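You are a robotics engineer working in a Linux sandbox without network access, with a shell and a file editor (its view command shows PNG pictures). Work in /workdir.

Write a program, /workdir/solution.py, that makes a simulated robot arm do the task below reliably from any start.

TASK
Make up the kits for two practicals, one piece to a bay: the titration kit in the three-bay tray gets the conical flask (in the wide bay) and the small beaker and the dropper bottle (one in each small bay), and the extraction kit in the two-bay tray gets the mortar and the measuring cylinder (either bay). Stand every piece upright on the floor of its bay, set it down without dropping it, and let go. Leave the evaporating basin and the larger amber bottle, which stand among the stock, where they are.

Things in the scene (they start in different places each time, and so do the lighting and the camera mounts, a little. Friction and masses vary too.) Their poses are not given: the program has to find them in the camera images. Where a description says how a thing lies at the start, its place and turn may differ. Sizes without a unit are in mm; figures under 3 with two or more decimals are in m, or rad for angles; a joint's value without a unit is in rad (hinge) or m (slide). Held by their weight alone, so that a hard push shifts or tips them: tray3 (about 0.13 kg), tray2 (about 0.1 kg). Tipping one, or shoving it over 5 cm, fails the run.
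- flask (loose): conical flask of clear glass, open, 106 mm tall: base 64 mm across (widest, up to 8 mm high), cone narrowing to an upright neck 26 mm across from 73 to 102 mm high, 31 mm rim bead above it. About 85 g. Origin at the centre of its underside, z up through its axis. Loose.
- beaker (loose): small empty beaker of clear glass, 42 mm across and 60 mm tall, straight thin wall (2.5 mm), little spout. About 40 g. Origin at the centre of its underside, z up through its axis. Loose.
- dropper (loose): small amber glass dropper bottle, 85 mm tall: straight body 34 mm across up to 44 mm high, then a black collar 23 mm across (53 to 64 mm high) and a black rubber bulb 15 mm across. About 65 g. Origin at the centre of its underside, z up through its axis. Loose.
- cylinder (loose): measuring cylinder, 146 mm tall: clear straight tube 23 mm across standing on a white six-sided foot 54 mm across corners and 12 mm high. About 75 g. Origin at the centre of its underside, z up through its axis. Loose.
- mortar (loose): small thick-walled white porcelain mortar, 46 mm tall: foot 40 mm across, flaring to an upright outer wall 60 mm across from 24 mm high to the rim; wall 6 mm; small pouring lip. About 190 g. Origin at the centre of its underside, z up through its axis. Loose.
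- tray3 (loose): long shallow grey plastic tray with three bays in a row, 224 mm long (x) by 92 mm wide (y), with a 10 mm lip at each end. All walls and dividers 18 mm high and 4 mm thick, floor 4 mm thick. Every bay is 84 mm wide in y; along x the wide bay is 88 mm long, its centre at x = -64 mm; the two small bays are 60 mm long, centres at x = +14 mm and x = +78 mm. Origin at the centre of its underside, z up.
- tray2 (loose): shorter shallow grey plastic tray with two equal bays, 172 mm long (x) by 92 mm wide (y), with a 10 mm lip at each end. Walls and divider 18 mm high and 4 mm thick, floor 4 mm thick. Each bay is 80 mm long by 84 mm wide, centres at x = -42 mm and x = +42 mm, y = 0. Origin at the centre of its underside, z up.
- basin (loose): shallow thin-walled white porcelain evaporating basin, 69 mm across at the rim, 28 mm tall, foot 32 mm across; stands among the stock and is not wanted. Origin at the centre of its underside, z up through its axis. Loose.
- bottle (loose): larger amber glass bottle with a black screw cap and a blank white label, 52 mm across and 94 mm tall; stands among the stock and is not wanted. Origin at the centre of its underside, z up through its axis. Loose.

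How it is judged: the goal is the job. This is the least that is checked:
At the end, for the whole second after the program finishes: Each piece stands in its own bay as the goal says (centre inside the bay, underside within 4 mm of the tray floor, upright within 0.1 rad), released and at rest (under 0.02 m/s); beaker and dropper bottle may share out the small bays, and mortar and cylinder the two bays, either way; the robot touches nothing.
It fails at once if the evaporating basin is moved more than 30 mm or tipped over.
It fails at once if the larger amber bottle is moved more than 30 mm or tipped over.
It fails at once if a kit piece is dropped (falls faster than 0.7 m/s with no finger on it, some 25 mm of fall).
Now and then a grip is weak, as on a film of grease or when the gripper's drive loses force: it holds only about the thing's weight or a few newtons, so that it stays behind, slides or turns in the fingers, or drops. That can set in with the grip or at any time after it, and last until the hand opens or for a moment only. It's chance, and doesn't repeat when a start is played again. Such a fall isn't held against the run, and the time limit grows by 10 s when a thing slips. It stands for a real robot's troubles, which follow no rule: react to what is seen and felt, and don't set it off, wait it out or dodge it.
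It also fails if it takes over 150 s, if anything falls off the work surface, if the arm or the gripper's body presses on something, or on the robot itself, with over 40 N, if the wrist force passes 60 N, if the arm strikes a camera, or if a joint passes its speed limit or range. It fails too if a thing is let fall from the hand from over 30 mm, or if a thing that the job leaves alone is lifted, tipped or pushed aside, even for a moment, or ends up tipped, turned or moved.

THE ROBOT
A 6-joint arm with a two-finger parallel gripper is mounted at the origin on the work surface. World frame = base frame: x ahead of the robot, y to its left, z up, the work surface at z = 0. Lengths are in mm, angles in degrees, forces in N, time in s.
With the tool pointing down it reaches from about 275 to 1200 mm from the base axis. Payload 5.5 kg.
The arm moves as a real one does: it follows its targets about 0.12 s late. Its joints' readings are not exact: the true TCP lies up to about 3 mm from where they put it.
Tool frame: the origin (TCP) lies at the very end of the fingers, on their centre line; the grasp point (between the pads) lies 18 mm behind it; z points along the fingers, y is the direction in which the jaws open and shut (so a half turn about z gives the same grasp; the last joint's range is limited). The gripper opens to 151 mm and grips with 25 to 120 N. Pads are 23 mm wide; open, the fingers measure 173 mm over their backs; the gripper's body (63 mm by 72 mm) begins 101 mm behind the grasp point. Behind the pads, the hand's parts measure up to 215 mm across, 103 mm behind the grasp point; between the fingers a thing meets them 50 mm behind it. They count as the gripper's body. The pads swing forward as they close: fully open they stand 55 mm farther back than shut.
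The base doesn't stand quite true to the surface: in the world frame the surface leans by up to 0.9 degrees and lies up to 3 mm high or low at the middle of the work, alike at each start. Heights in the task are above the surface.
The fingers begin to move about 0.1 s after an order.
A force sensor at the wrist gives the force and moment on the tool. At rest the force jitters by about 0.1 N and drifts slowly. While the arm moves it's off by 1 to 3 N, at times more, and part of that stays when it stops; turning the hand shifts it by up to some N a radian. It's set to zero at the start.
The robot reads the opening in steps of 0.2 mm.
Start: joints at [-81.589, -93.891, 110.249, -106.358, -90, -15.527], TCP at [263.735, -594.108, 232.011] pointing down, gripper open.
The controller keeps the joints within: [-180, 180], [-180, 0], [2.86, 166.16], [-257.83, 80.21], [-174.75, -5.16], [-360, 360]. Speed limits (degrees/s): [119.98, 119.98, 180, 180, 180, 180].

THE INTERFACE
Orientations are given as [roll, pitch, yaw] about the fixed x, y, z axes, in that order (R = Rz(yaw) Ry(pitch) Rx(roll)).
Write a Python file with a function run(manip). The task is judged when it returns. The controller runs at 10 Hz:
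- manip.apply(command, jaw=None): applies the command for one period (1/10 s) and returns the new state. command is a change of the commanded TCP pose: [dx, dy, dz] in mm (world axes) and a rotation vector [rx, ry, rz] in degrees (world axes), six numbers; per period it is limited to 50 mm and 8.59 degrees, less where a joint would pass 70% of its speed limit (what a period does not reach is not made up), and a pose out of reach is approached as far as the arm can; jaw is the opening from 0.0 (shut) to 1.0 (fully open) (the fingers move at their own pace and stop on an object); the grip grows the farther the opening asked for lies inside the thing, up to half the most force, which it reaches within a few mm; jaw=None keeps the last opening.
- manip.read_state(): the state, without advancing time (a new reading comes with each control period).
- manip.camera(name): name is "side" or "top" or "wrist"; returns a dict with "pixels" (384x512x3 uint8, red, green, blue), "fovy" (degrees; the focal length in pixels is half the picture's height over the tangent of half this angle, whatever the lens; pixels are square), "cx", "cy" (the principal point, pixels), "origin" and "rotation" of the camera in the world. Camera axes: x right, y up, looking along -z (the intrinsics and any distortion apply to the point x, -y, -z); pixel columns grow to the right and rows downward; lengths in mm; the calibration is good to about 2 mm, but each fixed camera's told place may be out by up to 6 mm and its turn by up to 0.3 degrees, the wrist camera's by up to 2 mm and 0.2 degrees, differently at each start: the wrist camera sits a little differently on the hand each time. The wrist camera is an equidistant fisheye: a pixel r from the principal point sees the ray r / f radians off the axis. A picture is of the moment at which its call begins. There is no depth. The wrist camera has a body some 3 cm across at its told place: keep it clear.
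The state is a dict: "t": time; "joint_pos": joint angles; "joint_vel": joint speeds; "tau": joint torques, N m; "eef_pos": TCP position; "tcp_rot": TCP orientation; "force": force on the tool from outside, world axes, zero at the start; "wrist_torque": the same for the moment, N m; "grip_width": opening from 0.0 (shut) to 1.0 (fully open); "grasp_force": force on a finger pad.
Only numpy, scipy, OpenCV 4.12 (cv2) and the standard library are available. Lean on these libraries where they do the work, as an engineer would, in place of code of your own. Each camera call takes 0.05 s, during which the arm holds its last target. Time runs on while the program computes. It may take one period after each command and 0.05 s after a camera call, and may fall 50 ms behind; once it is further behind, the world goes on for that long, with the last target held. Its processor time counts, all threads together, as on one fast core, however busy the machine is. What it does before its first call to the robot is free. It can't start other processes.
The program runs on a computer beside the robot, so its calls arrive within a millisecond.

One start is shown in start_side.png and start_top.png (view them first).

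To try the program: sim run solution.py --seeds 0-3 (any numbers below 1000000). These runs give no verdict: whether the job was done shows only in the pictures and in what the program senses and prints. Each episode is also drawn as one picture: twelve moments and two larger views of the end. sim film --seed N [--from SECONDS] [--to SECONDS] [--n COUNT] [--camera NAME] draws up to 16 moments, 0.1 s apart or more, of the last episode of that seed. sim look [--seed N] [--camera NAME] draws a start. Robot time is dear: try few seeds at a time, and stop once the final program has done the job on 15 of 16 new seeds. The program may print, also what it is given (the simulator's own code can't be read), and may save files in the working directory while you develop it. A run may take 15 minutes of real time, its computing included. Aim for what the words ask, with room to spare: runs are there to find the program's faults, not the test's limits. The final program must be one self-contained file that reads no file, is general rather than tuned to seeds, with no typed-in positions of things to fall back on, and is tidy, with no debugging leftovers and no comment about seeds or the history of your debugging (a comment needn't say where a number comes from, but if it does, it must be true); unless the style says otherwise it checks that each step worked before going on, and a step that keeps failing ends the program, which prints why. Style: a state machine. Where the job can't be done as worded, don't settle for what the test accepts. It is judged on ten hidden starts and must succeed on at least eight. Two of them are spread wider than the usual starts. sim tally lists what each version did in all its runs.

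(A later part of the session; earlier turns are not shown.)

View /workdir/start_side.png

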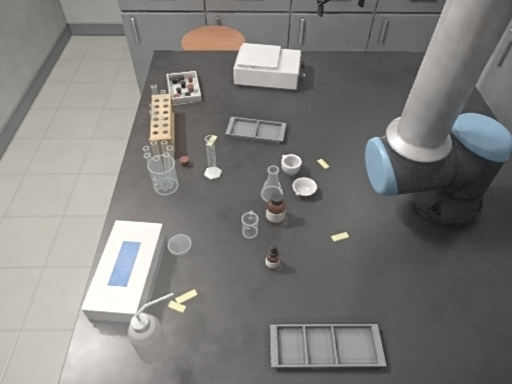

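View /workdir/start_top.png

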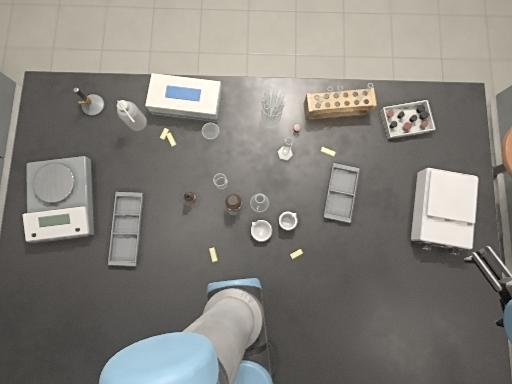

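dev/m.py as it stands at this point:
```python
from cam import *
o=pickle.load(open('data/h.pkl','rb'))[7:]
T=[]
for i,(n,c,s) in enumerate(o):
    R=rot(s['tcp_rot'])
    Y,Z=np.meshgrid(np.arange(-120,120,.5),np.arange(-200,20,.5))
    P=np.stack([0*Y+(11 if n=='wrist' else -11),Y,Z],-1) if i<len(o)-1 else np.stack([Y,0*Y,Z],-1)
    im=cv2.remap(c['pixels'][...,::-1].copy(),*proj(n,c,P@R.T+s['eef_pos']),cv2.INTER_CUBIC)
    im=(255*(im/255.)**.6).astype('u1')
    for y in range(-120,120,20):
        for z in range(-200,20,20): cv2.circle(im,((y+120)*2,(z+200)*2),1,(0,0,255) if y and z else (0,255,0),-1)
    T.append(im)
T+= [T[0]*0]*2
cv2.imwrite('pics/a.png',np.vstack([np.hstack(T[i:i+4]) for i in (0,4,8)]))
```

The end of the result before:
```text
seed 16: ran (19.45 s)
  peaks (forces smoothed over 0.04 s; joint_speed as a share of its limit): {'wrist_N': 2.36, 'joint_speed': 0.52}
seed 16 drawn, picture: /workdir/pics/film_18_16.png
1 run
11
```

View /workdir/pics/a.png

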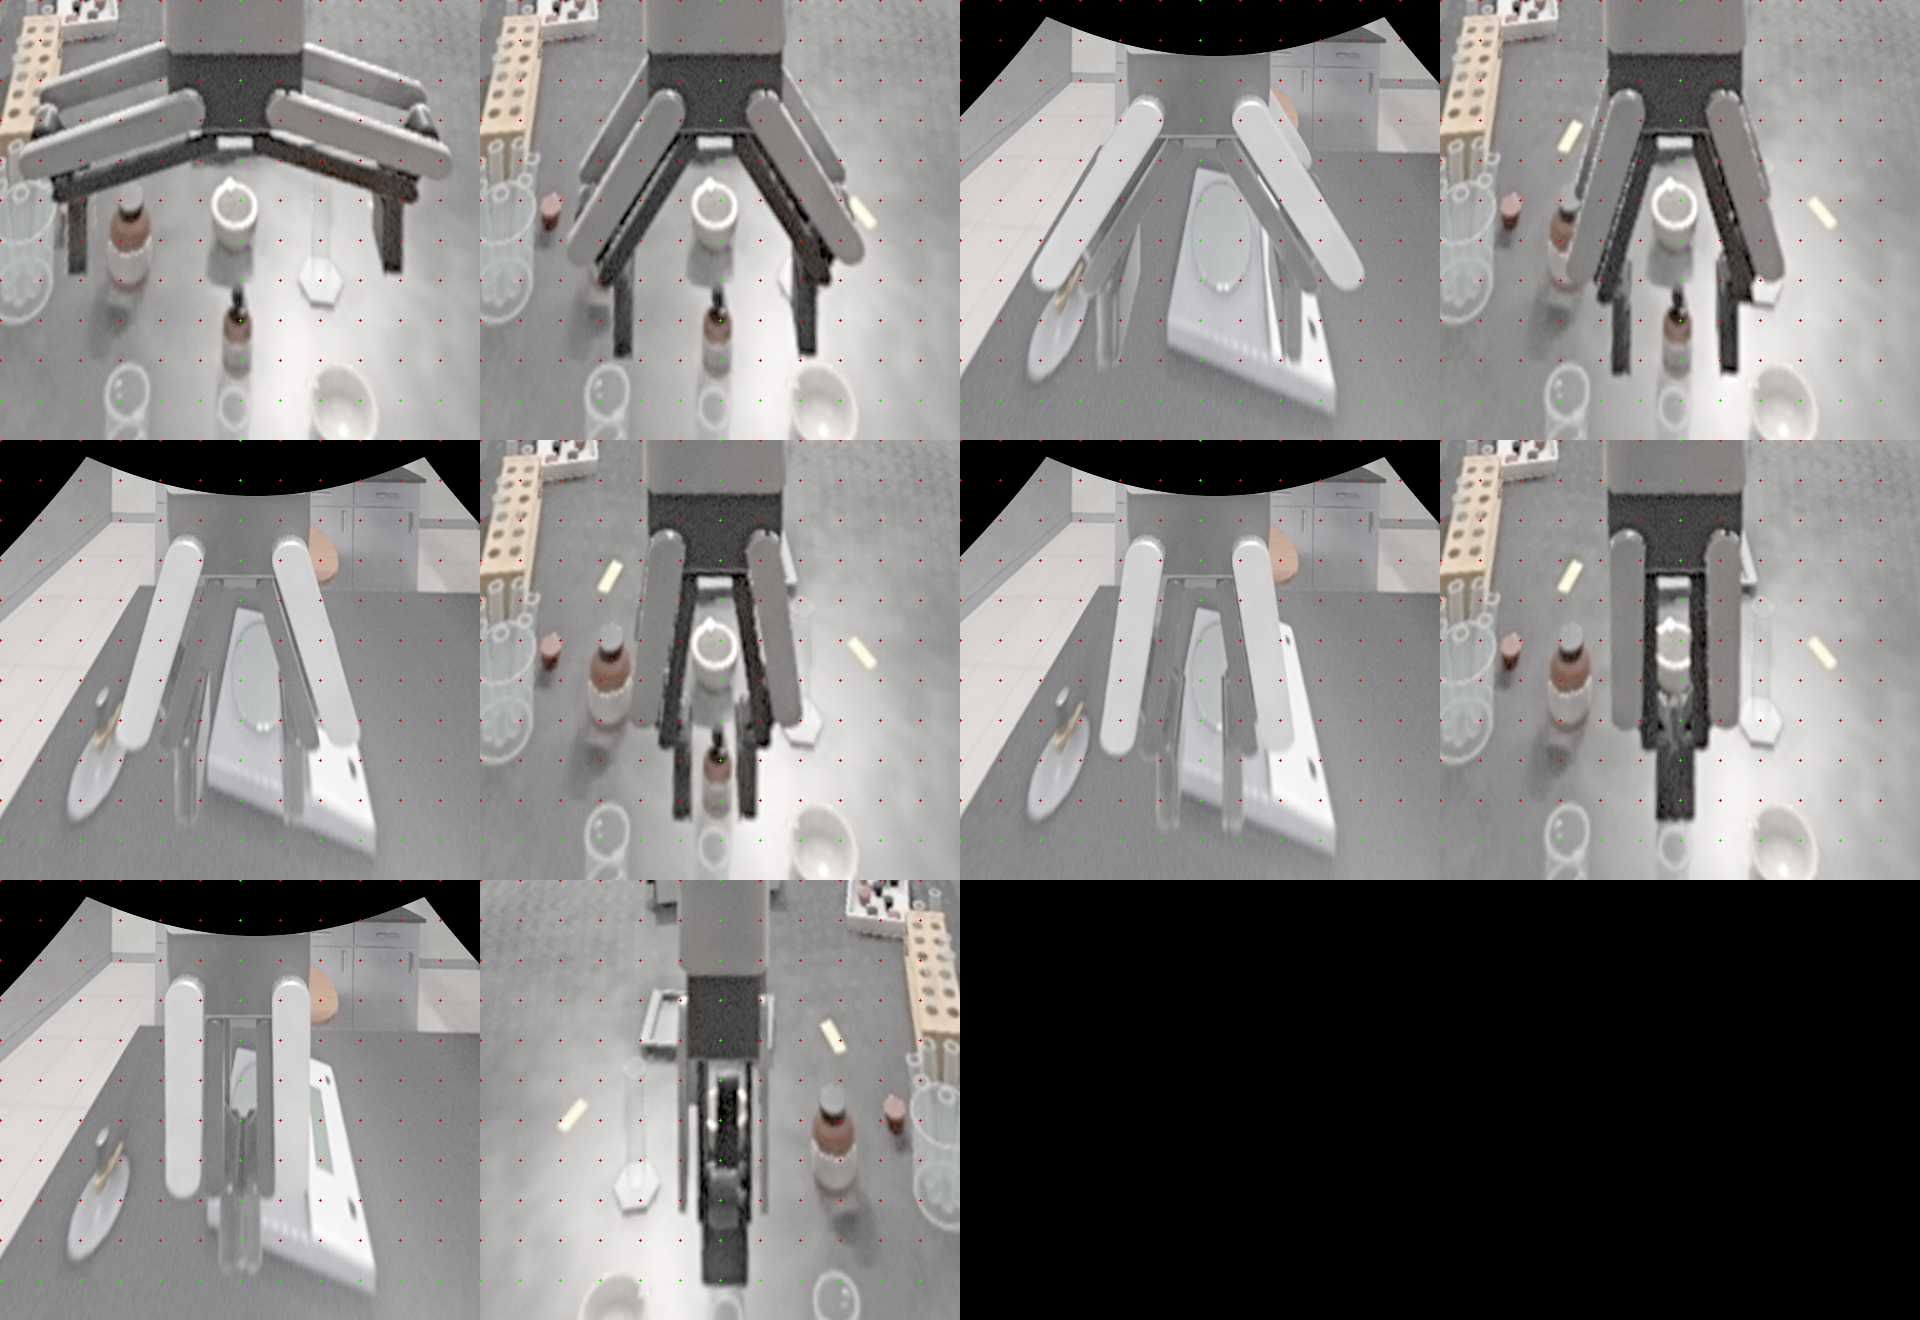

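```bash
cd /workdir; cat > dev/percep.py <<'E'
import itertools
from dataclasses import dataclass

import cv2
import numpy as np
from scipy.spatial.transform import Rotation

cv2.setNumThreads(1)

# ------------------------------------------------------------------ models

JAW_SPAN = 151.0
LINK = 80.0
BENCH = (260.0, 920.0, -600.0, 600.0)   # x and y range that is searched and planned in


@dataclass
class Cue:
    """Probes along one feature: each point is expected brighter than both of its flanks."""
    layer: str
    contrast: float
    points: np.ndarray   # (3, n, 3): the points, one flank, the other flank


def make_cue(xy, normals, height, offsets, contrast, layer="light"):
    flat = np.stack([xy + d * normals for d in offsets])
    return Cue(layer, contrast, np.dstack([flat, np.full(flat.shape[:2], height)]).astype(np.float32))


def ring(radius, height, offsets, contrast, layer="light"):
    a = np.linspace(0, 2 * np.pi, 24, endpoint=False)
    normals = np.column_stack([np.cos(a), np.sin(a)])
    return make_cue(radius * normals, normals, height, offsets, contrast, layer)


def line(half_width=4.5):
    return 0.0, -half_width, half_width


def edge(half_width=2.5):
    return -half_width, half_width, half_width


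def tray_cues(length, dividers):
    def strokes(xs, ys, normal, offsets):
        xy = np.array(list(itertools.product(xs, ys)), float)
        return make_cue(xy, np.array([normal(*p) for p in xy], float), WALL, offsets, 12)
    end, across = length / 2, np.linspace(-32, 32, 6)
    return [strokes(np.linspace(14 - end, end - 14, 12), (-44, 44), lambda x, y: (0, 1), line()),
            strokes(dividers, across, lambda x, y: (1, 0), line()),
            strokes((-end - 10, end + 10), across, lambda x, y: (np.sign(x), 0), edge()),
            strokes((4 - end, end - 4), across, lambda x, y: (-np.sign(x), 0), edge())]


WALL = 18.0
CUES = {
    "flask": [ring(14, 105, line(), 12), ring(31, 3, line(), 12)],
    "beaker": [ring(20, 59, line(), 12), ring(20, 3, line(), 12)],
    "cylinder": [ring(11, 145, line(4), 12), ring(25, 11, edge(4.5), 40)],
    "mortar": [ring(30, 46, edge(), 40), ring(24, 46, edge(-2.5), 20)],
    "basin": [ring(34.5, 28, edge(), 40), ring(34.5, 28, (-17, 5, 5), 50)],
    "dropper": [ring(17, 41, edge(3), 12, "amber"), ring(13, 49, (0, -11, 8), 12, "amber")],
    "bottle": [ring(26, 60, edge(3), 12, "amber"), ring(21, 70, (0, -17, 9), 12, "amber")],
    "tray3": tray_cues(224, (-18, 46)),
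    "tray2": tray_cues(172, (0,)),
}


def rot_z(angle):
    c, s = np.cos(np.radians(angle)), np.sin(np.radians(angle))
    return np.array([[c, -s, 0], [s, c, 0], [0, 0, 1]])


def rotation_of(rpy):
    return Rotation.from_euler("xyz", rpy, degrees=True).as_matrix()


def tip_retreat(width):
    return LINK - np.sqrt(LINK ** 2 - (width / 2) ** 2)


class View:
    def __init__(self, shot, state):
        self.origin = np.asarray(shot["origin"], np.float32)
        self.rotation = rotation_of(shot["rotation"]).astype(np.float32)
        rgb = cv2.GaussianBlur(shot["pixels"].astype(np.float32), (0, 0), 0.7)
        self.focal = float(rgb.shape[0] / 2 / np.tan(np.radians(shot["fovy"]) / 2))
        self.centre = float(shot["cx"]), float(shot["cy"])
        red, green, blue = cv2.split(rgb)
        self.layers = {"light": (red + green + blue) / 3, "amber": 200 * (red - green) / (red + green + 30)}
        hidden = self.hand_mask(state)
        for layer in self.layers.values():
            layer[hidden] = np.nan

    def hand_mask(self, state):
        width = max(state["grip_width"], 0) * JAW_SPAN
        half, tip = width / 2, -tip_retreat(width)
        rotation = rotation_of(state["tcp_rot"])
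        parts = [[(x, y, z) for x in (-24, 24) for y in (-38, 38) for z in (-128, -200)]]
        for s in (-1, 1):
            parts.append([(x, s * (half + y), tip - z) for x in (-13, 13) for y in (-1, 12) for z in (1, 70)])
            parts.append([(x, s * y, z) for x in (-14, 22) for y, z in
                          ((half + 10, tip - 34), (half + 36, tip - 42), (half + 36, tip - 70), (12, -130), (38, -160))])
        mask = np.zeros(self.layers["light"].shape, np.uint8)
        for corners in parts:
            pixels = np.column_stack(self.project(np.array(corners) @ rotation.T + state["eef_pos"]))
            cv2.fillConvexPoly(mask, cv2.convexHull(pixels.round().astype(np.int32)), 1)
        return mask > 0

    def project(self, points):
        q = (np.asarray(points, np.float32) - self.origin).reshape(-1, 3) @ self.rotation
        x, y, z = np.ascontiguousarray(q.T).reshape(3, *np.shape(points)[:-1])
        r = np.sqrt(x * x + y * y) + 1e-6
        k = self.focal * np.arctan2(r, -z) / r
        return self.centre[0] + k * x, self.centre[1] - k * y

    def sample(self, layer, points):
        u, v = self.project(points)
        rows = (-1, u.shape[-1])
        return cv2.remap(self.layers[layer], u.reshape(rows), v.reshape(rows), cv2.INTER_LINEAR,
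                         borderValue=np.nan).reshape(u.shape)


def response(point, flank_a, flank_b, contrast):
    step = np.maximum(point - np.maximum(flank_a, flank_b) - 1, 0)
    return step / (step + contrast)


def match(views, cues, poses, prior=0.3):
    poses = np.atleast_2d(poses).astype(np.float32)
    c, s = (f(np.radians(poses[:, 3]))[:, None, None] for f in (np.cos, np.sin))
    scores = []
    for cue in cues:
        x, y, z = np.moveaxis(cue.points, -1, 0)
        world = np.stack([c * x - s * y, s * x + c * y, z + 0 * c], -1) + poses[:, None, None, :3]
        values = np.stack([view.sample(cue.layer, world) for view in views])
        found = response(values[:, :, 0], values[:, :, 1], values[:, :, 2], cue.contrast)
        seen = np.isfinite(found).sum((0, 2)) + prior * found.shape[2]
        scores.append(np.nansum(found, (0, 2)) / seen)
    return np.prod(np.array(scores) + 0.02, 0) ** (1 / len(cues))


def refine(views, cues, pose, steps):
    pose = np.array(pose, float)
    moves = np.array(list(itertools.product(*[(0, -s, s) if s else (0,) for s in steps])))
    for scale in (1, 0.5, 0.25):
        for _ in range(4):
            scores = match(views, cues, pose + scale * moves)
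            best = scores.argmax()
            pose += scale * moves[best]
            if best == 0:
                break
    return pose, scores[best]


class Scanner:
    CELL, MARGIN = 2.5, 52

    def __init__(self, views):
        self.views = views
        self.xs = np.arange(BENCH[0], BENCH[1], self.CELL, np.float32)
        self.ys = np.arange(BENCH[2], BENCH[3], self.CELL, np.float32)
        self.planes, self.maps = {}, {}

    def plane(self, layer, height):
        if (layer, height) not in self.planes:
            grid = np.stack(np.broadcast_arrays(self.xs[:, None], self.ys, np.float32(height)), -1)
            images = np.stack([view.sample(layer, grid) for view in self.views])
            self.planes[layer, height] = images, np.isfinite(images).sum(0, dtype=np.float32) + 0.5
        return self.planes[layer, height]

    def evidence(self, cue, height, flanks):
        key = cue.layer, cue.contrast, height, flanks
        if key not in self.maps:
            images, seen = self.plane(cue.layer, height)
            total = np.zeros_like(seen)
            for image in images:
                a, b = (np.roll(image, (-i, -j), (0, 1)) for i, j in flanks)
                total += cv2.dilate(np.fmax(response(image, a, b, cue.contrast), 0), None)
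            self.maps[key] = np.pad(total / seen, self.MARGIN)
        return self.maps[key]

    def candidates(self, cues, yaws, stride, count=4):
        nx, ny = len(self.xs), len(self.ys)
        volume = []
        for yaw in yaws:
            score = 1.0
            for cue in cues:
                points = (cue.points @ rot_z(yaw).T)[..., :2] / self.CELL
                cells = points[0].round().astype(int) + self.MARGIN
                flanks = (points[1:] - points[0]).round().astype(int).transpose(1, 0, 2).tolist()
                height = float(cue.points[0, 0, 2])
                score = score * sum(self.evidence(cue, height, tuple(sorted(map(tuple, f))))[i:i + nx:stride, j:j + ny:stride]
                                    for (i, j), f in zip(cells, flanks))
            volume.append(score)
        best, which = np.max(volume, 0), np.argmax(volume, 0)
        poses = []
        for _ in range(count):
            i, j = np.unravel_index(best.argmax(), best.shape)
            poses.append((self.xs[i * stride], self.ys[j * stride], 0.0, yaws[which[i, j]]))
            cv2.circle(best, (int(j), int(i)), int(20 / self.CELL / stride), 0, -1)
        return poses
E
cat > dev/t1.py <<'E'
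from percep import *
import pickle,time,glob,sys
def draw(im,v,cues,p,col,k):
    for c in cues:
        P=(c.points[0]+(c.points[1]-c.points[0])*(0.5 if np.allclose(c.points[1],c.points[2]) else 0))@rot_z(p[3]).T+p[:3]
        for u,w in zip(*v.project(P)): cv2.circle(im,(int((u+.5)*k),int((w+.5)*k)),1,col,-1)
T=[];ALL=[]
for f in ['data/h.pkl']+sorted(glob.glob('data/w*.pkl')):
    o=pickle.load(open(f,'rb'))[:7]
    t0=time.process_time()
    V=[View(c,s) for n,c,s in o]
    S=Scanner(V); res={};print(f)
    C={n:S.candidates(cu,np.arange(0,360 if n=='tray3' else 180,3.) if 'tray' in n else [0.],2 if 'tray' in n else 1,3) for n,cu in CUES.items()}
    t1=time.process_time()
    for n,cu in CUES.items():
        r=sorted([refine(V,cu,p,(2,2,3,1 if 'tray' in n else 0)) for p in C[n]],key=lambda a:-a[1])
        res[n]=r[0]; print('  %-9s'%n,r[0][0].round(1),'%.2f'%r[0][1],'| next %.2f'%r[1][1],r[1][0].round())
    print('time',t1-t0,time.process_time()-t1)
    ALL.append(res)
    im=cv2.resize(o[1][1]['pixels'][...,::-1].copy(),None,fx=2,fy=2,interpolation=cv2.INTER_CUBIC)
    if not T: im[cv2.resize(np.isnan(V[1].layers['light']).astype('u1'),None,fx=2,fy=2)>0,0]=255
    for n in CUES: draw(im,V[1],CUES[n],res[n][0],(0,255,0),2)
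    T.append(im[:600])
pickle.dump(ALL,open('data/res.pkl','wb'))
cv2.imwrite('pics/a.png',np.vstack([np.hstack(T[i:i+2]) for i in (0,2,4)]))
E
OMP_NUM_THREADS=1 python3 dev/t1.py
```

View /workdir/pics/a.png

```text
data/h.pkl
  flask     [556. 123.   3.   0.] 0.51 | next 0.18 [ 791. -554.    4.    0.]
  beaker    [661.5  78.    4.5   0. ] 0.49 | next 0.15 [566. 128.  -2.   0.]
  cylinder  [438.5 -73.    0.8   0. ] 0.57 | next 0.24 [ 782. -518.    6.    0.]
  mortar    [ 545.  -125.5    0.     0. ] 0.65 | next 0.32 [ 789. -535.  -11.    0.]
  basin     [441.5  59.5  -0.8   0. ] 0.62 | next 0.41 [ 541. -129.   16.    0.]
  dropper   [547.    3.5   0.8   0. ] 0.33 | next 0.18 [674. -90.   9.   0.]
  bottle    [678.5 -84.   -1.5   0. ] 0.37 | next 0.16 [540.   4. -16.   0.]
  tray3     [501.5 319.5   1.5  16.8] 0.53 | next 0.31 [504. 314.   3.  13.]
  tray2     [ 513.5 -287.     0.8    4.5] 0.46 | next 0.29 [474. 312.  -1.  16.]
time 1.302794572 0.20988138099999998
data/w00.pkl
  flask     [547.5   9.5   3.    0. ] 0.52 | next 0.18 [814.  12.   0.   0.]
  beaker    [680.   87.    4.5   0. ] 0.52 | next 0.15 [800.  16.   4.   0.]
  cylinder  [447.  -77.5   0.8   0. ] 0.57 | next 0.24 [ 782. -492.    0.    0.]
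  mortar    [ 561.5 -140.     0.8    0. ] 0.66 | next 0.30 [660. -76. -13.   0.]
  basin     [666.  -80.5   3.8   0. ] 0.67 | next 0.51 [ 561. -141.   10.    0.]
  dropper   [435.   67.5  -2.2   0. ] 0.31 | next 0.18 [564. 130.   8.   0.]
  bottle    [556.5 133.5  -2.2   0. ] 0.39 | next 0.16 [ 872. -248.   21.    0.]
  tray3     [520.  310.    1.5   6. ] 0.48 | next 0.25 [548. 312.   2. 186.]
  tray2     [ 505.  -304.5   -0.8    4.2] 0.53 | next 0.25 [ 457. -264.    0.   95.]
time 1.1118204839999999 0.21211365400000037
data/w01.pkl
  flask     [600.5  90.    3.8   0. ] 0.53 | next 0.14 [838. -34.  -2.   0.]
  beaker    [ 677.5 -103.5    3.8    0. ] 0.47 | next 0.15 [602.  79.   3.   0.]
  cylinder  [455.5   3.5   0.8   0. ] 0.52 | next 0.29 [ 847. -512.   -2.    0.]
  mortar    [ 585.5 -184.5    0.     0. ] 0.68 | next 0.36 [ 839. -488.   -8.    0.]
  basin     [461.  -82.5   0.    0. ] 0.59 | next 0.45 [ 585. -183.   14.    0.]
  dropper   [410.5 180.5  -1.5   0. ] 0.29 | next 0.21 [566.  12.  12.   0.]
  bottle    [557.5  10.   -3.    0. ] 0.37 | next 0.17 [405. 180. -15.   0.]
  tray3     [453.  392.    1.5   7.2] 0.45 | next 0.28 [480. 396.   1. 188.]
  tray2     [ 477.5 -351.5   -0.8    9. ] 0.40 | next 0.24 [433. 388.   4.   6.]
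time 1.1099285220000001 0.2125117940000001
data/w02.pkl
  flask     [553.5 175.    3.8   0. ] 0.56 | next 0.16 [ 789. -515.   13.    0.]
  beaker    [598.5  25.5   3.8   0. ] 0.57 | next 0.16 [555. 165.   0.   0.]
  cylinder  [714.  -16.5   6.    0. ] 0.65 | next 0.23 [ 780. -493.   -2.    0.]
  mortar    [695.  113.5   3.    0. ] 0.66 | next 0.31 [ 789. -535.  -10.    0.]
  basin     [476.  -96.5   0.    0. ] 0.65 | next 0.54 [695. 114.  14.   0.]
  dropper   [475.5  73.5  -0.8   0. ] 0.33 | next 0.20 [ 573. -142.   11.    0.]
  bottle    [ 565.5 -146.5   -3.8    0. ] 0.40 | next 0.17 [469.  74. -14.   0.]
  tray3     [ 559.5 -317.     2.2    4.5] 0.53 | next 0.37 [ 588. -315.    2.  184.]
  tray2     [421.5 261.5  -0.8   8.2] 0.57 | next 0.28 [ 541. -318.    4.    5.]
time 1.063613288 0.18376103099999952
data/w03.pkl
  flask     [ 581.  -141.     2.2    0. ] 0.40 | next 0.18 [ 792. -552.    4.    0.]
  beaker    [ 666.5 -125.     3.8    0. ] 0.45 | next 0.15 [639.  82.  -4.   0.]
  cylinder  [554.5 177.5   1.5   0. ] 0.63 | next 0.23 [ 783. -522.    1.    0.]
  mortar    [644.   82.5   1.5   0. ] 0.67 | next 0.32 [ 839. -492.  -11.    0.]
  basin     [395.5 111.   -3.    0. ] 0.63 | next 0.51 [644.  84.  11.   0.]
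  dropper   [462.   37.5  -1.5   0. ] 0.32 | next 0.19 [580. -19.  16.   0.]
  bottle    [571.5 -19.5  -1.5   0. ] 0.38 | next 0.17 [455.  36. -19.   0.]
  tray3     [ 565.5 -264.     0.8    0.8] 0.48 | next 0.30 [ 593. -264.    0.  181.]
  tray2     [419.  387.5  -2.2  12.8] 0.48 | next 0.31 [ 612. -264.    2.    0.]
time 0.9902233430000003 0.19848463300000052
data/w04.pkl
  flask     [ 613.5 -138.     1.5    0. ] 0.47 | next 0.15 [ 794. -522.    3.    0.]
  beaker    [522.5  15.   -0.8   0. ] 0.44 | next 0.16 [ 620. -140.  -13.    0.]
  cylinder  [590.  186.    2.2   0. ] 0.59 | next 0.23 [ 792. -498.   -8.    0.]
  mortar    [621.5   5.5   0.    0. ] 0.66 | next 0.30 [ 842. -488.  -12.    0.]
  basin     [452.5  75.   -1.5   0. ] 0.64 | next 0.48 [626.   7.  14.   0.]
  dropper   [510.  -54.5  -0.8   0. ] 0.35 | next 0.18 [ 850. -486.  -13.    0.]
  bottle    [694.   98.   -0.8   0. ] 0.39 | next 0.18 [504. -54. -15.   0.]
  tray3     [ 600.5 -283.5   -0.8  354. ] 0.53 | next 0.31 [ 602. -277.    6.  349.]
  tray2     [431.5 298.   -1.5 168.5] 0.50 | next 0.26 [ 608. -240.   -2.   82.]
time 1.0670939710000003 0.21715174700000084
data/w05.pkl
  flask     [510.5 215.5   0.8   0. ] 0.46 | next 0.17 [ 850. -515.   -7.    0.]
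  beaker    [ 516.5 -185.5    1.5    0. ] 0.38 | next 0.16 [815. -38.   8.   0.]
  cylinder  [ 613. -170.    3.    0.] 0.44 | next 0.21 [ 863. -292.    4.    0.]
  mortar    [488.5 112.5  -1.5   0. ] 0.56 | next 0.34 [ 838. -484.   -4.    0.]
  basin     [554.5   1.    0.8   0. ] 0.54 | next 0.50 [488. 113.  10.   0.]
  dropper   [719.  -37.5   1.5   0. ] 0.25 | next 0.15 [ 802. -548.  -10.    0.]
  bottle    [ 692.5 -107.    -1.5    0. ] 0.28 | next 0.21 [778.  28.   8.   0.]
  tray3     [593.  373.5   2.2 349.2] 0.53 | next 0.24 [620. 368.   3. 169.]
  tray2     [ 545.  -426.     2.2  169. ] 0.40 | next 0.19 [564. 380.   1. 170.]
time 1.0735502169999993 0.18853265500000127
data/w06.pkl
  flask     [508.5 -64.    2.2   0. ] 0.58 | next 0.18 [819. -26.   3.   0.]
  beaker    [504.5 117.5   1.5   0. ] 0.50 | next 0.15 [511. -52.   2.   0.]
  cylinder  [588.  122.    4.5   0. ] 0.63 | next 0.26 [ 786. -518.    6.    0.]
  mortar    [ 451.5 -180.5   -0.8    0. ] 0.60 | next 0.38 [ 838. -490.   -7.    0.]
  basin     [407.5  43.    0.    0. ] 0.67 | next 0.56 [ 449. -180.   10.    0.]
  dropper   [ 678.5 -144.     4.5    0. ] 0.37 | next 0.19 [634. -45.  11.   0.]
  bottle    [626.  -43.   -0.8   0. ] 0.40 | next 0.15 [ 672. -142.   -3.    0.]
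  tray3     [ 5.51e+02 -3.68e+02  1.50e+00 -2.00e-01] 0.55 | next 0.22 [463. 430.  -5.   9.]
  tray2     [445.5 424.5   0.    9.2] 0.59 | next 0.29 [482. 473.   1.  99.]
time 1.0764169189999997 0.1860609629999992
data/w07.pkl
  flask     [ 470.5 -188.5   -0.8    0. ] 0.48 | next 0.18 [ 790. -524.   -3.    0.]
  beaker    [580.  -63.    1.5   0. ] 0.48 | next 0.16 [ 478. -198.    1.    0.]
  cylinder  [431.   44.5  -0.8   0. ] 0.58 | next 0.27 [ 787. -518.    3.    0.]
  mortar    [667.5 -20.    1.5   0. ] 0.67 | next 0.38 [ 840. -490.  -11.    0.]
  basin     [469.5 -54.   -1.5   0. ] 0.67 | next 0.51 [668. -20.  14.   0.]
  dropper   [624.  102.    0.8   0. ] 0.35 | next 0.19 [562.  51.   2.   0.]
  bottle    [557.5  50.   -4.5   0. ] 0.38 | next 0.16 [ 838. -250.   19.    0.]
  tray3     [596.  363.    3.  346.8] 0.63 | next 0.32 [624. 356.   3. 167.]
  tray2     [ 427.5 -351.5   -4.5   14.8] 0.54 | next 0.24 [ 459. -298.   -4.  105.]
time 1.0134626309999994 0.18946643499999993
data/w08.pkl
  flask     [ 454.  -114.    -0.8    0. ] 0.51 | next 0.18 [830.  40.  -9.   0.]
  beaker    [599.5 128.    0.8   0. ] 0.52 | next 0.16 [817.  38.  -4.   0.]
  cylinder  [677.5 -26.5   3.8   0. ] 0.62 | next 0.24 [ 784. -518.    7.    0.]
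  mortar    [506.5  52.   -2.2   0. ] 0.64 | next 0.35 [ 840. -491.   -8.    0.]
  basin     [603.5  28.    0.8   0. ] 0.67 | next 0.56 [506.  52.   8.   0.]
  dropper   [470.5 -23.5  -2.2   0. ] 0.34 | next 0.17 [688.  86.  -6.   0.]
  bottle    [683.5  87.   -3.    0. ] 0.38 | next 0.19 [463. -22. -18.   0.]
  tray3     [461.  369.   -3.8  12.8] 0.59 | next 0.19 [ 610. -330.   -3.  353.]
  tray2     [ 588.5 -327.5   -1.5  173. ] 0.58 | next 0.25 [ 629. -374.    4.   82.]
time 1.0247527489999992 0.20576418799999985
data/w09.pkl
  flask     [564.5 -58.    2.2   0. ] 0.57 | next 0.17 [835. -74.  10.   0.]
  beaker    [401.  139.   -0.8   0. ] 0.55 | next 0.16 [570. -47.   2.   0.]
  cylinder  [497.   98.    1.5   0. ] 0.68 | next 0.21 [822. -72.   2.   0.]
  mortar    [ 635.5 -255.5    0.8    0. ] 0.67 | next 0.32 [ 788. -538.  -15.    0.]
  basin     [643.  52.   3.   0.] 0.66 | next 0.52 [ 636. -255.   14.    0.]
  dropper   [436.5   5.    0.8   0. ] 0.31 | next 0.17 [ 844. -490.  -12.    0.]
  bottle    [696.  -84.   -0.8   0. ] 0.40 | next 0.17 [429.   6. -19.   0.]
  tray3     [ 544.  -400.     0.     5.5] 0.47 | next 0.32 [ 572. -398.    0.  186.]
  tray2     [599.  271.5   2.2   4.8] 0.59 | next 0.25 [ 526. -400.    4.    6.]
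time 1.0010388819999996 0.18390619200000025
```

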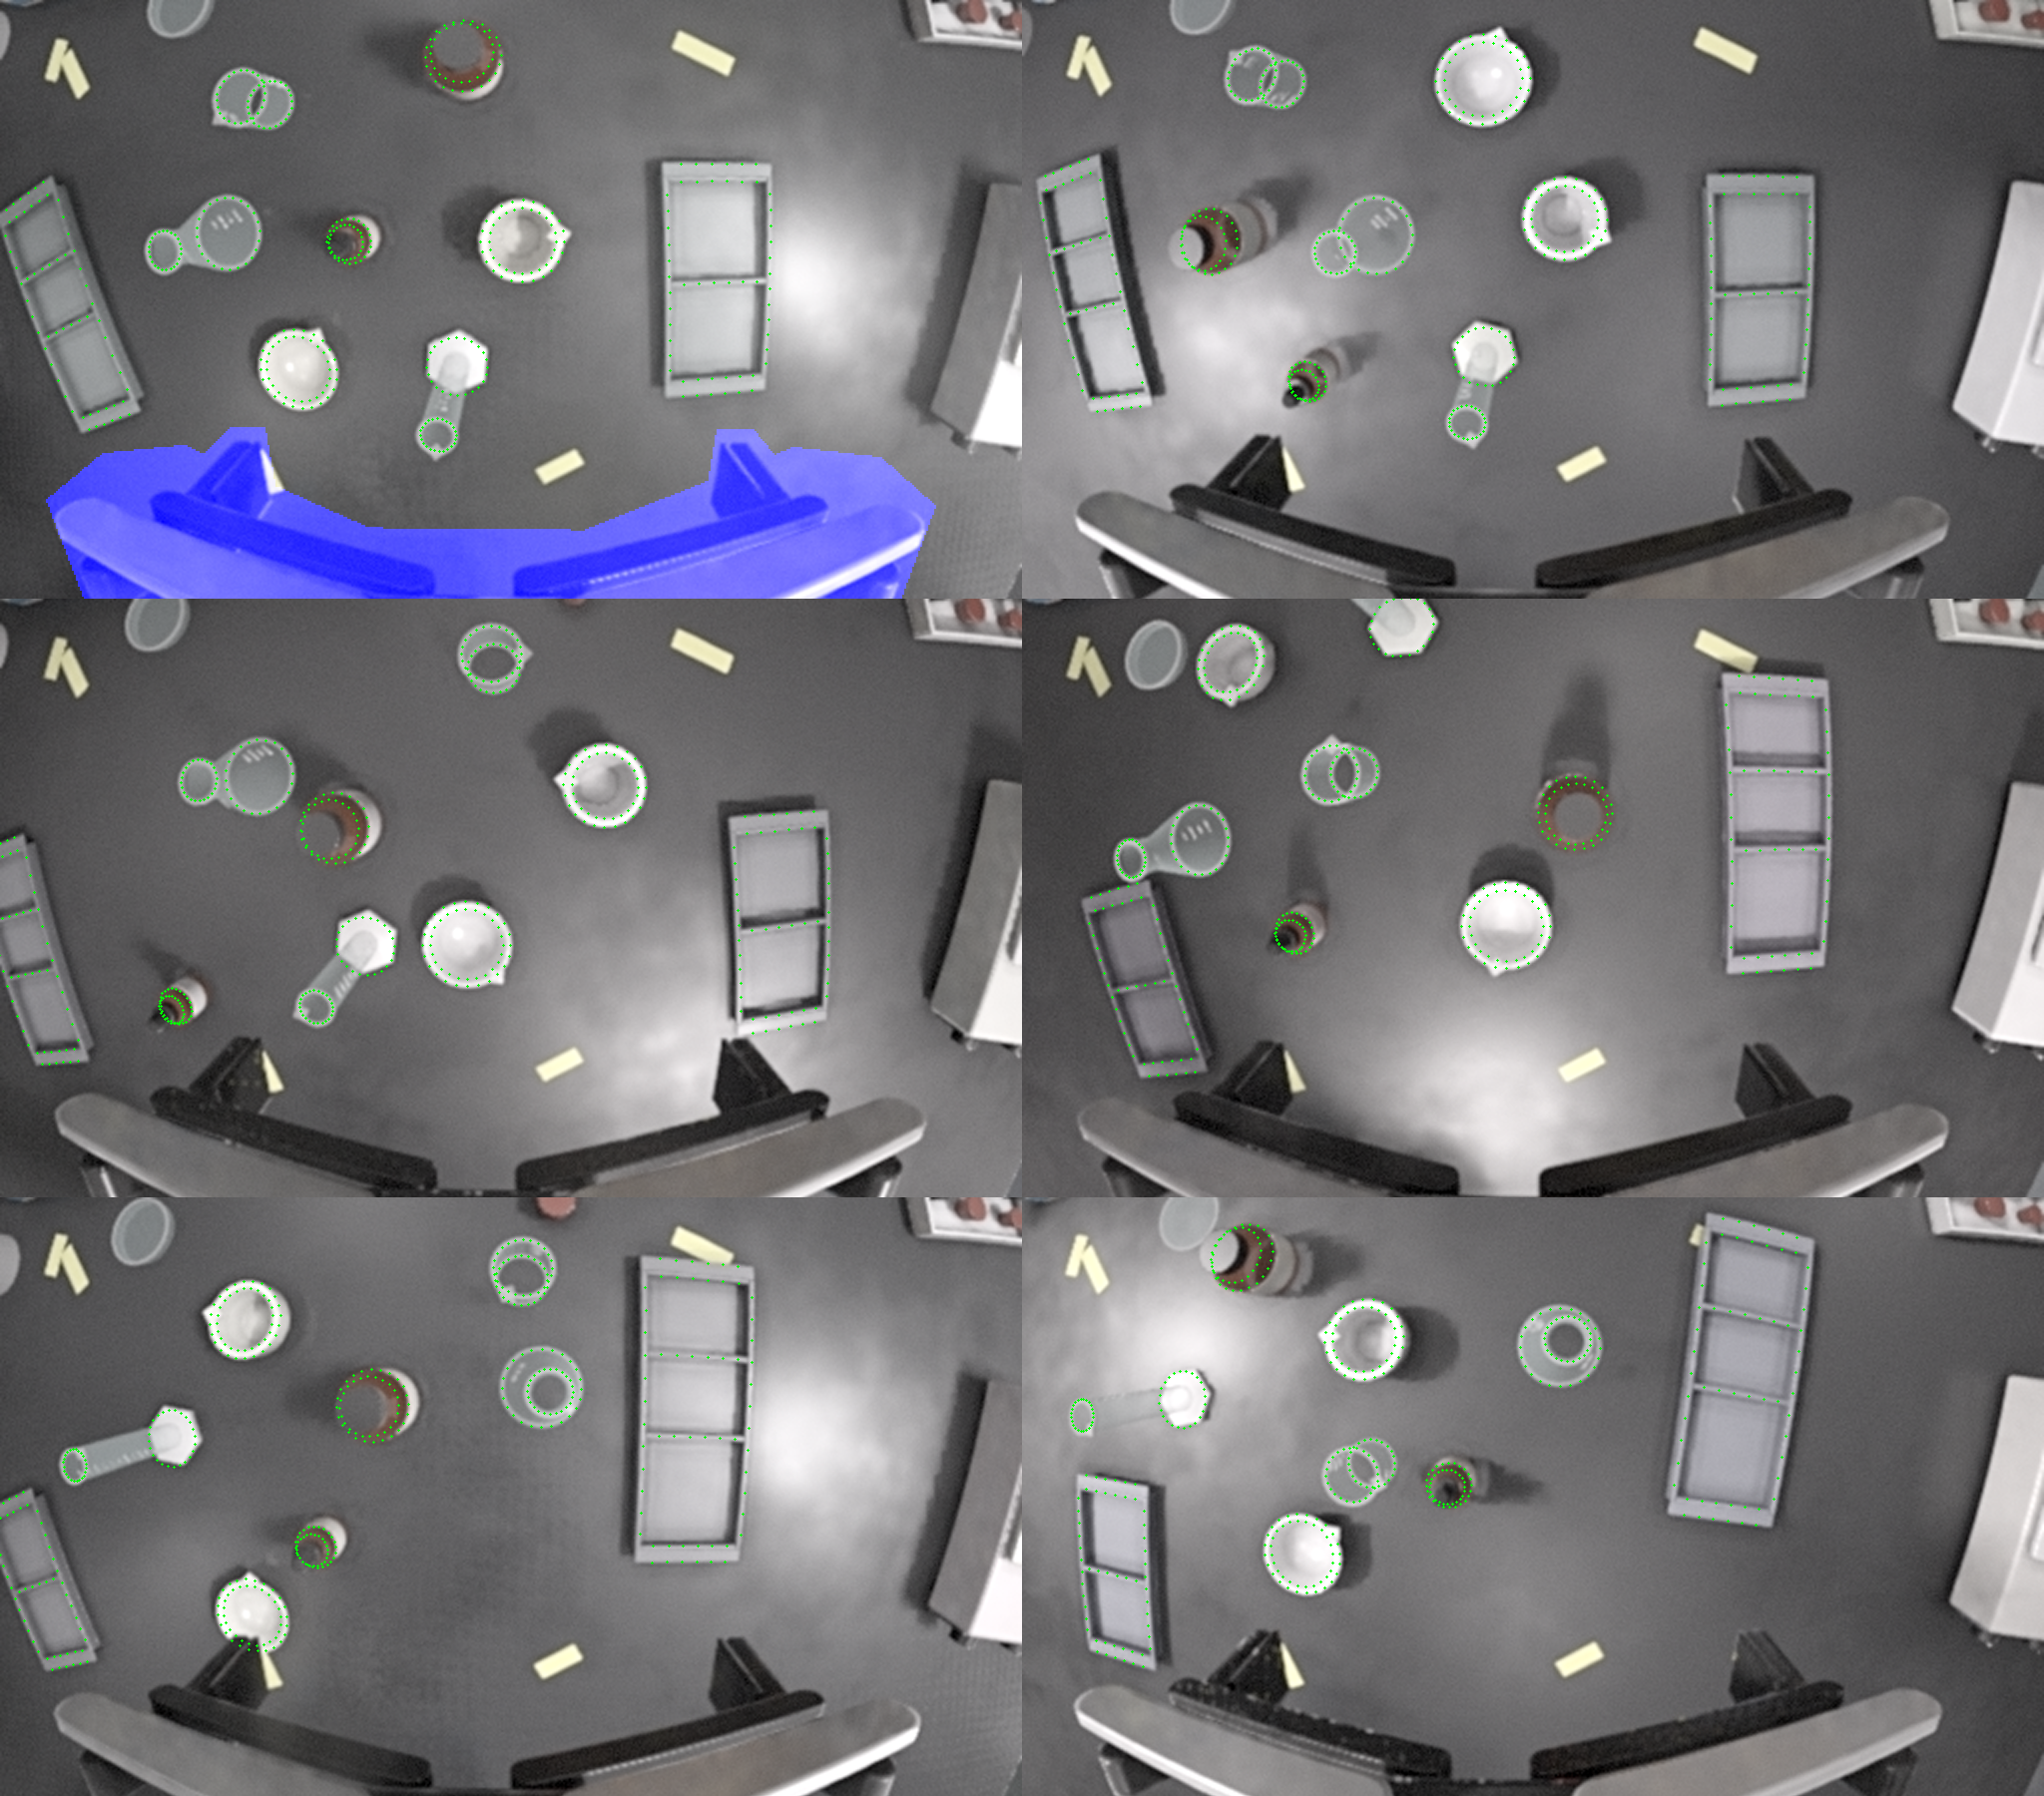

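```bash
cd /workdir; cat > dev/t2.py <<'E'
from percep import *
import pickle,time,glob,sys
ALL=pickle.load(open('data/res.pkl','rb')); names=list(CUES)
A=[];b=[]
for k,r in enumerate(ALL):
    for i,n in enumerate(names):
        p=r[n][0]; A.append([(p[0]-550)/100,p[1]/100]+list(np.eye(9)[i])+list(np.eye(len(ALL))[k]-1/len(ALL)));b.append(p[2])
x=np.linalg.lstsq(np.array(A),b,rcond=None)[0]; print(x[:2],dict(zip(names,x[2:11].round(1))),x[11:].round(1),np.std(np.array(A)@x-b))
T=[]
for f in (['data/h.pkl']+sorted(glob.glob('data/w*.pkl')))[:8]:
    o=pickle.load(open(f,'rb'))[:7]
    V=[View(c,s) for n,c,s in o]
    t0=time.process_time()
    for v,(n,c,s) in zip(V,o):
        rgb=cv2.GaussianBlur(c['pixels'].astype('f4'),(0,0),1.0); g=rgb.mean(2)
        grad=cv2.morphologyEx(g,cv2.MORPH_GRADIENT,np.ones((3,3)))
        chroma=rgb.max(2)-rgb.min(2)
        fg=((grad>12)|(g>150)|(chroma>25)).astype('u1')
        fg=cv2.morphologyEx(fg,cv2.MORPH_CLOSE,cv2.getStructuringElement(cv2.MORPH_ELLIPSE,(15,15))).astype('f4')
        fg[np.isnan(v.layers['light'])]=np.nan
        v.layers['busy']=fg
    xs=np.arange(BENCH[0],BENCH[1],4.);ys=np.arange(BENCH[2],BENCH[3],4.)
    H=np.zeros((len(xs),len(ys)))
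    for h in range(10,200,15):
        G=np.stack(np.broadcast_arrays(xs[:,None],ys,h),-1)
        s=np.stack([v.sample('busy',G) for v in V]); n=np.isfinite(s).sum(0)
        occ=(n>=2)&(np.nansum(s,0)>n-0.5)
        H[occ]=h
    print(time.process_time()-t0)
    im=cv2.applyColorMap((H[::-1,::-1]*1.3).astype('u1'),cv2.COLORMAP_JET)
    T.append(cv2.resize(im,None,fx=3,fy=3,interpolation=0))
cv2.imwrite('pics/a.png',np.vstack([np.hstack(T[i:i+2]) for i in (0,2,4,6)]))
cv2.imwrite('pics/b.png',np.vstack([np.hstack([o[i][1]['pixels'][...,::-1] for i in (3,4,5,6)]),np.hstack([np.dstack([np.nan_to_num(V[i].layers['busy'],nan=.5)*255]*3) for i in (3,4,5,6)])]))
E
OMP_NUM_THREADS=1 python3 dev/t2.py
```

View /workdir/pics/a.png

View /workdir/pics/b.png

```text
[1.85074365 0.13966165] {'flask': np.float64(2.1), 'beaker': np.float64(1.6), 'cylinder': np.float64(2.2), 'mortar': np.float64(-0.3), 'basin': np.float64(0.9), 'dropper': np.float64(0.4), 'bottle': np.float64(-3.5), 'tray3': np.float64(1.0), 'tray2': np.float64(0.6)} [ 0.6  0.5  0.5  0.7 -0.2 -1.  -0.1  1.3 -0.9 -1.7  0.3] 0.7051916930958863
0.238779012
0.236010862
0.23155569799999998
0.23188934799999994
0.2332694500000001
0.23561090099999982
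0.22742960599999984
0.2307043860000002
[ WARN:0@2.350] global loadsave.cpp:1063 imwrite_ Unsupported depth image for selected encoder is fallbacked to CV_8U.
```

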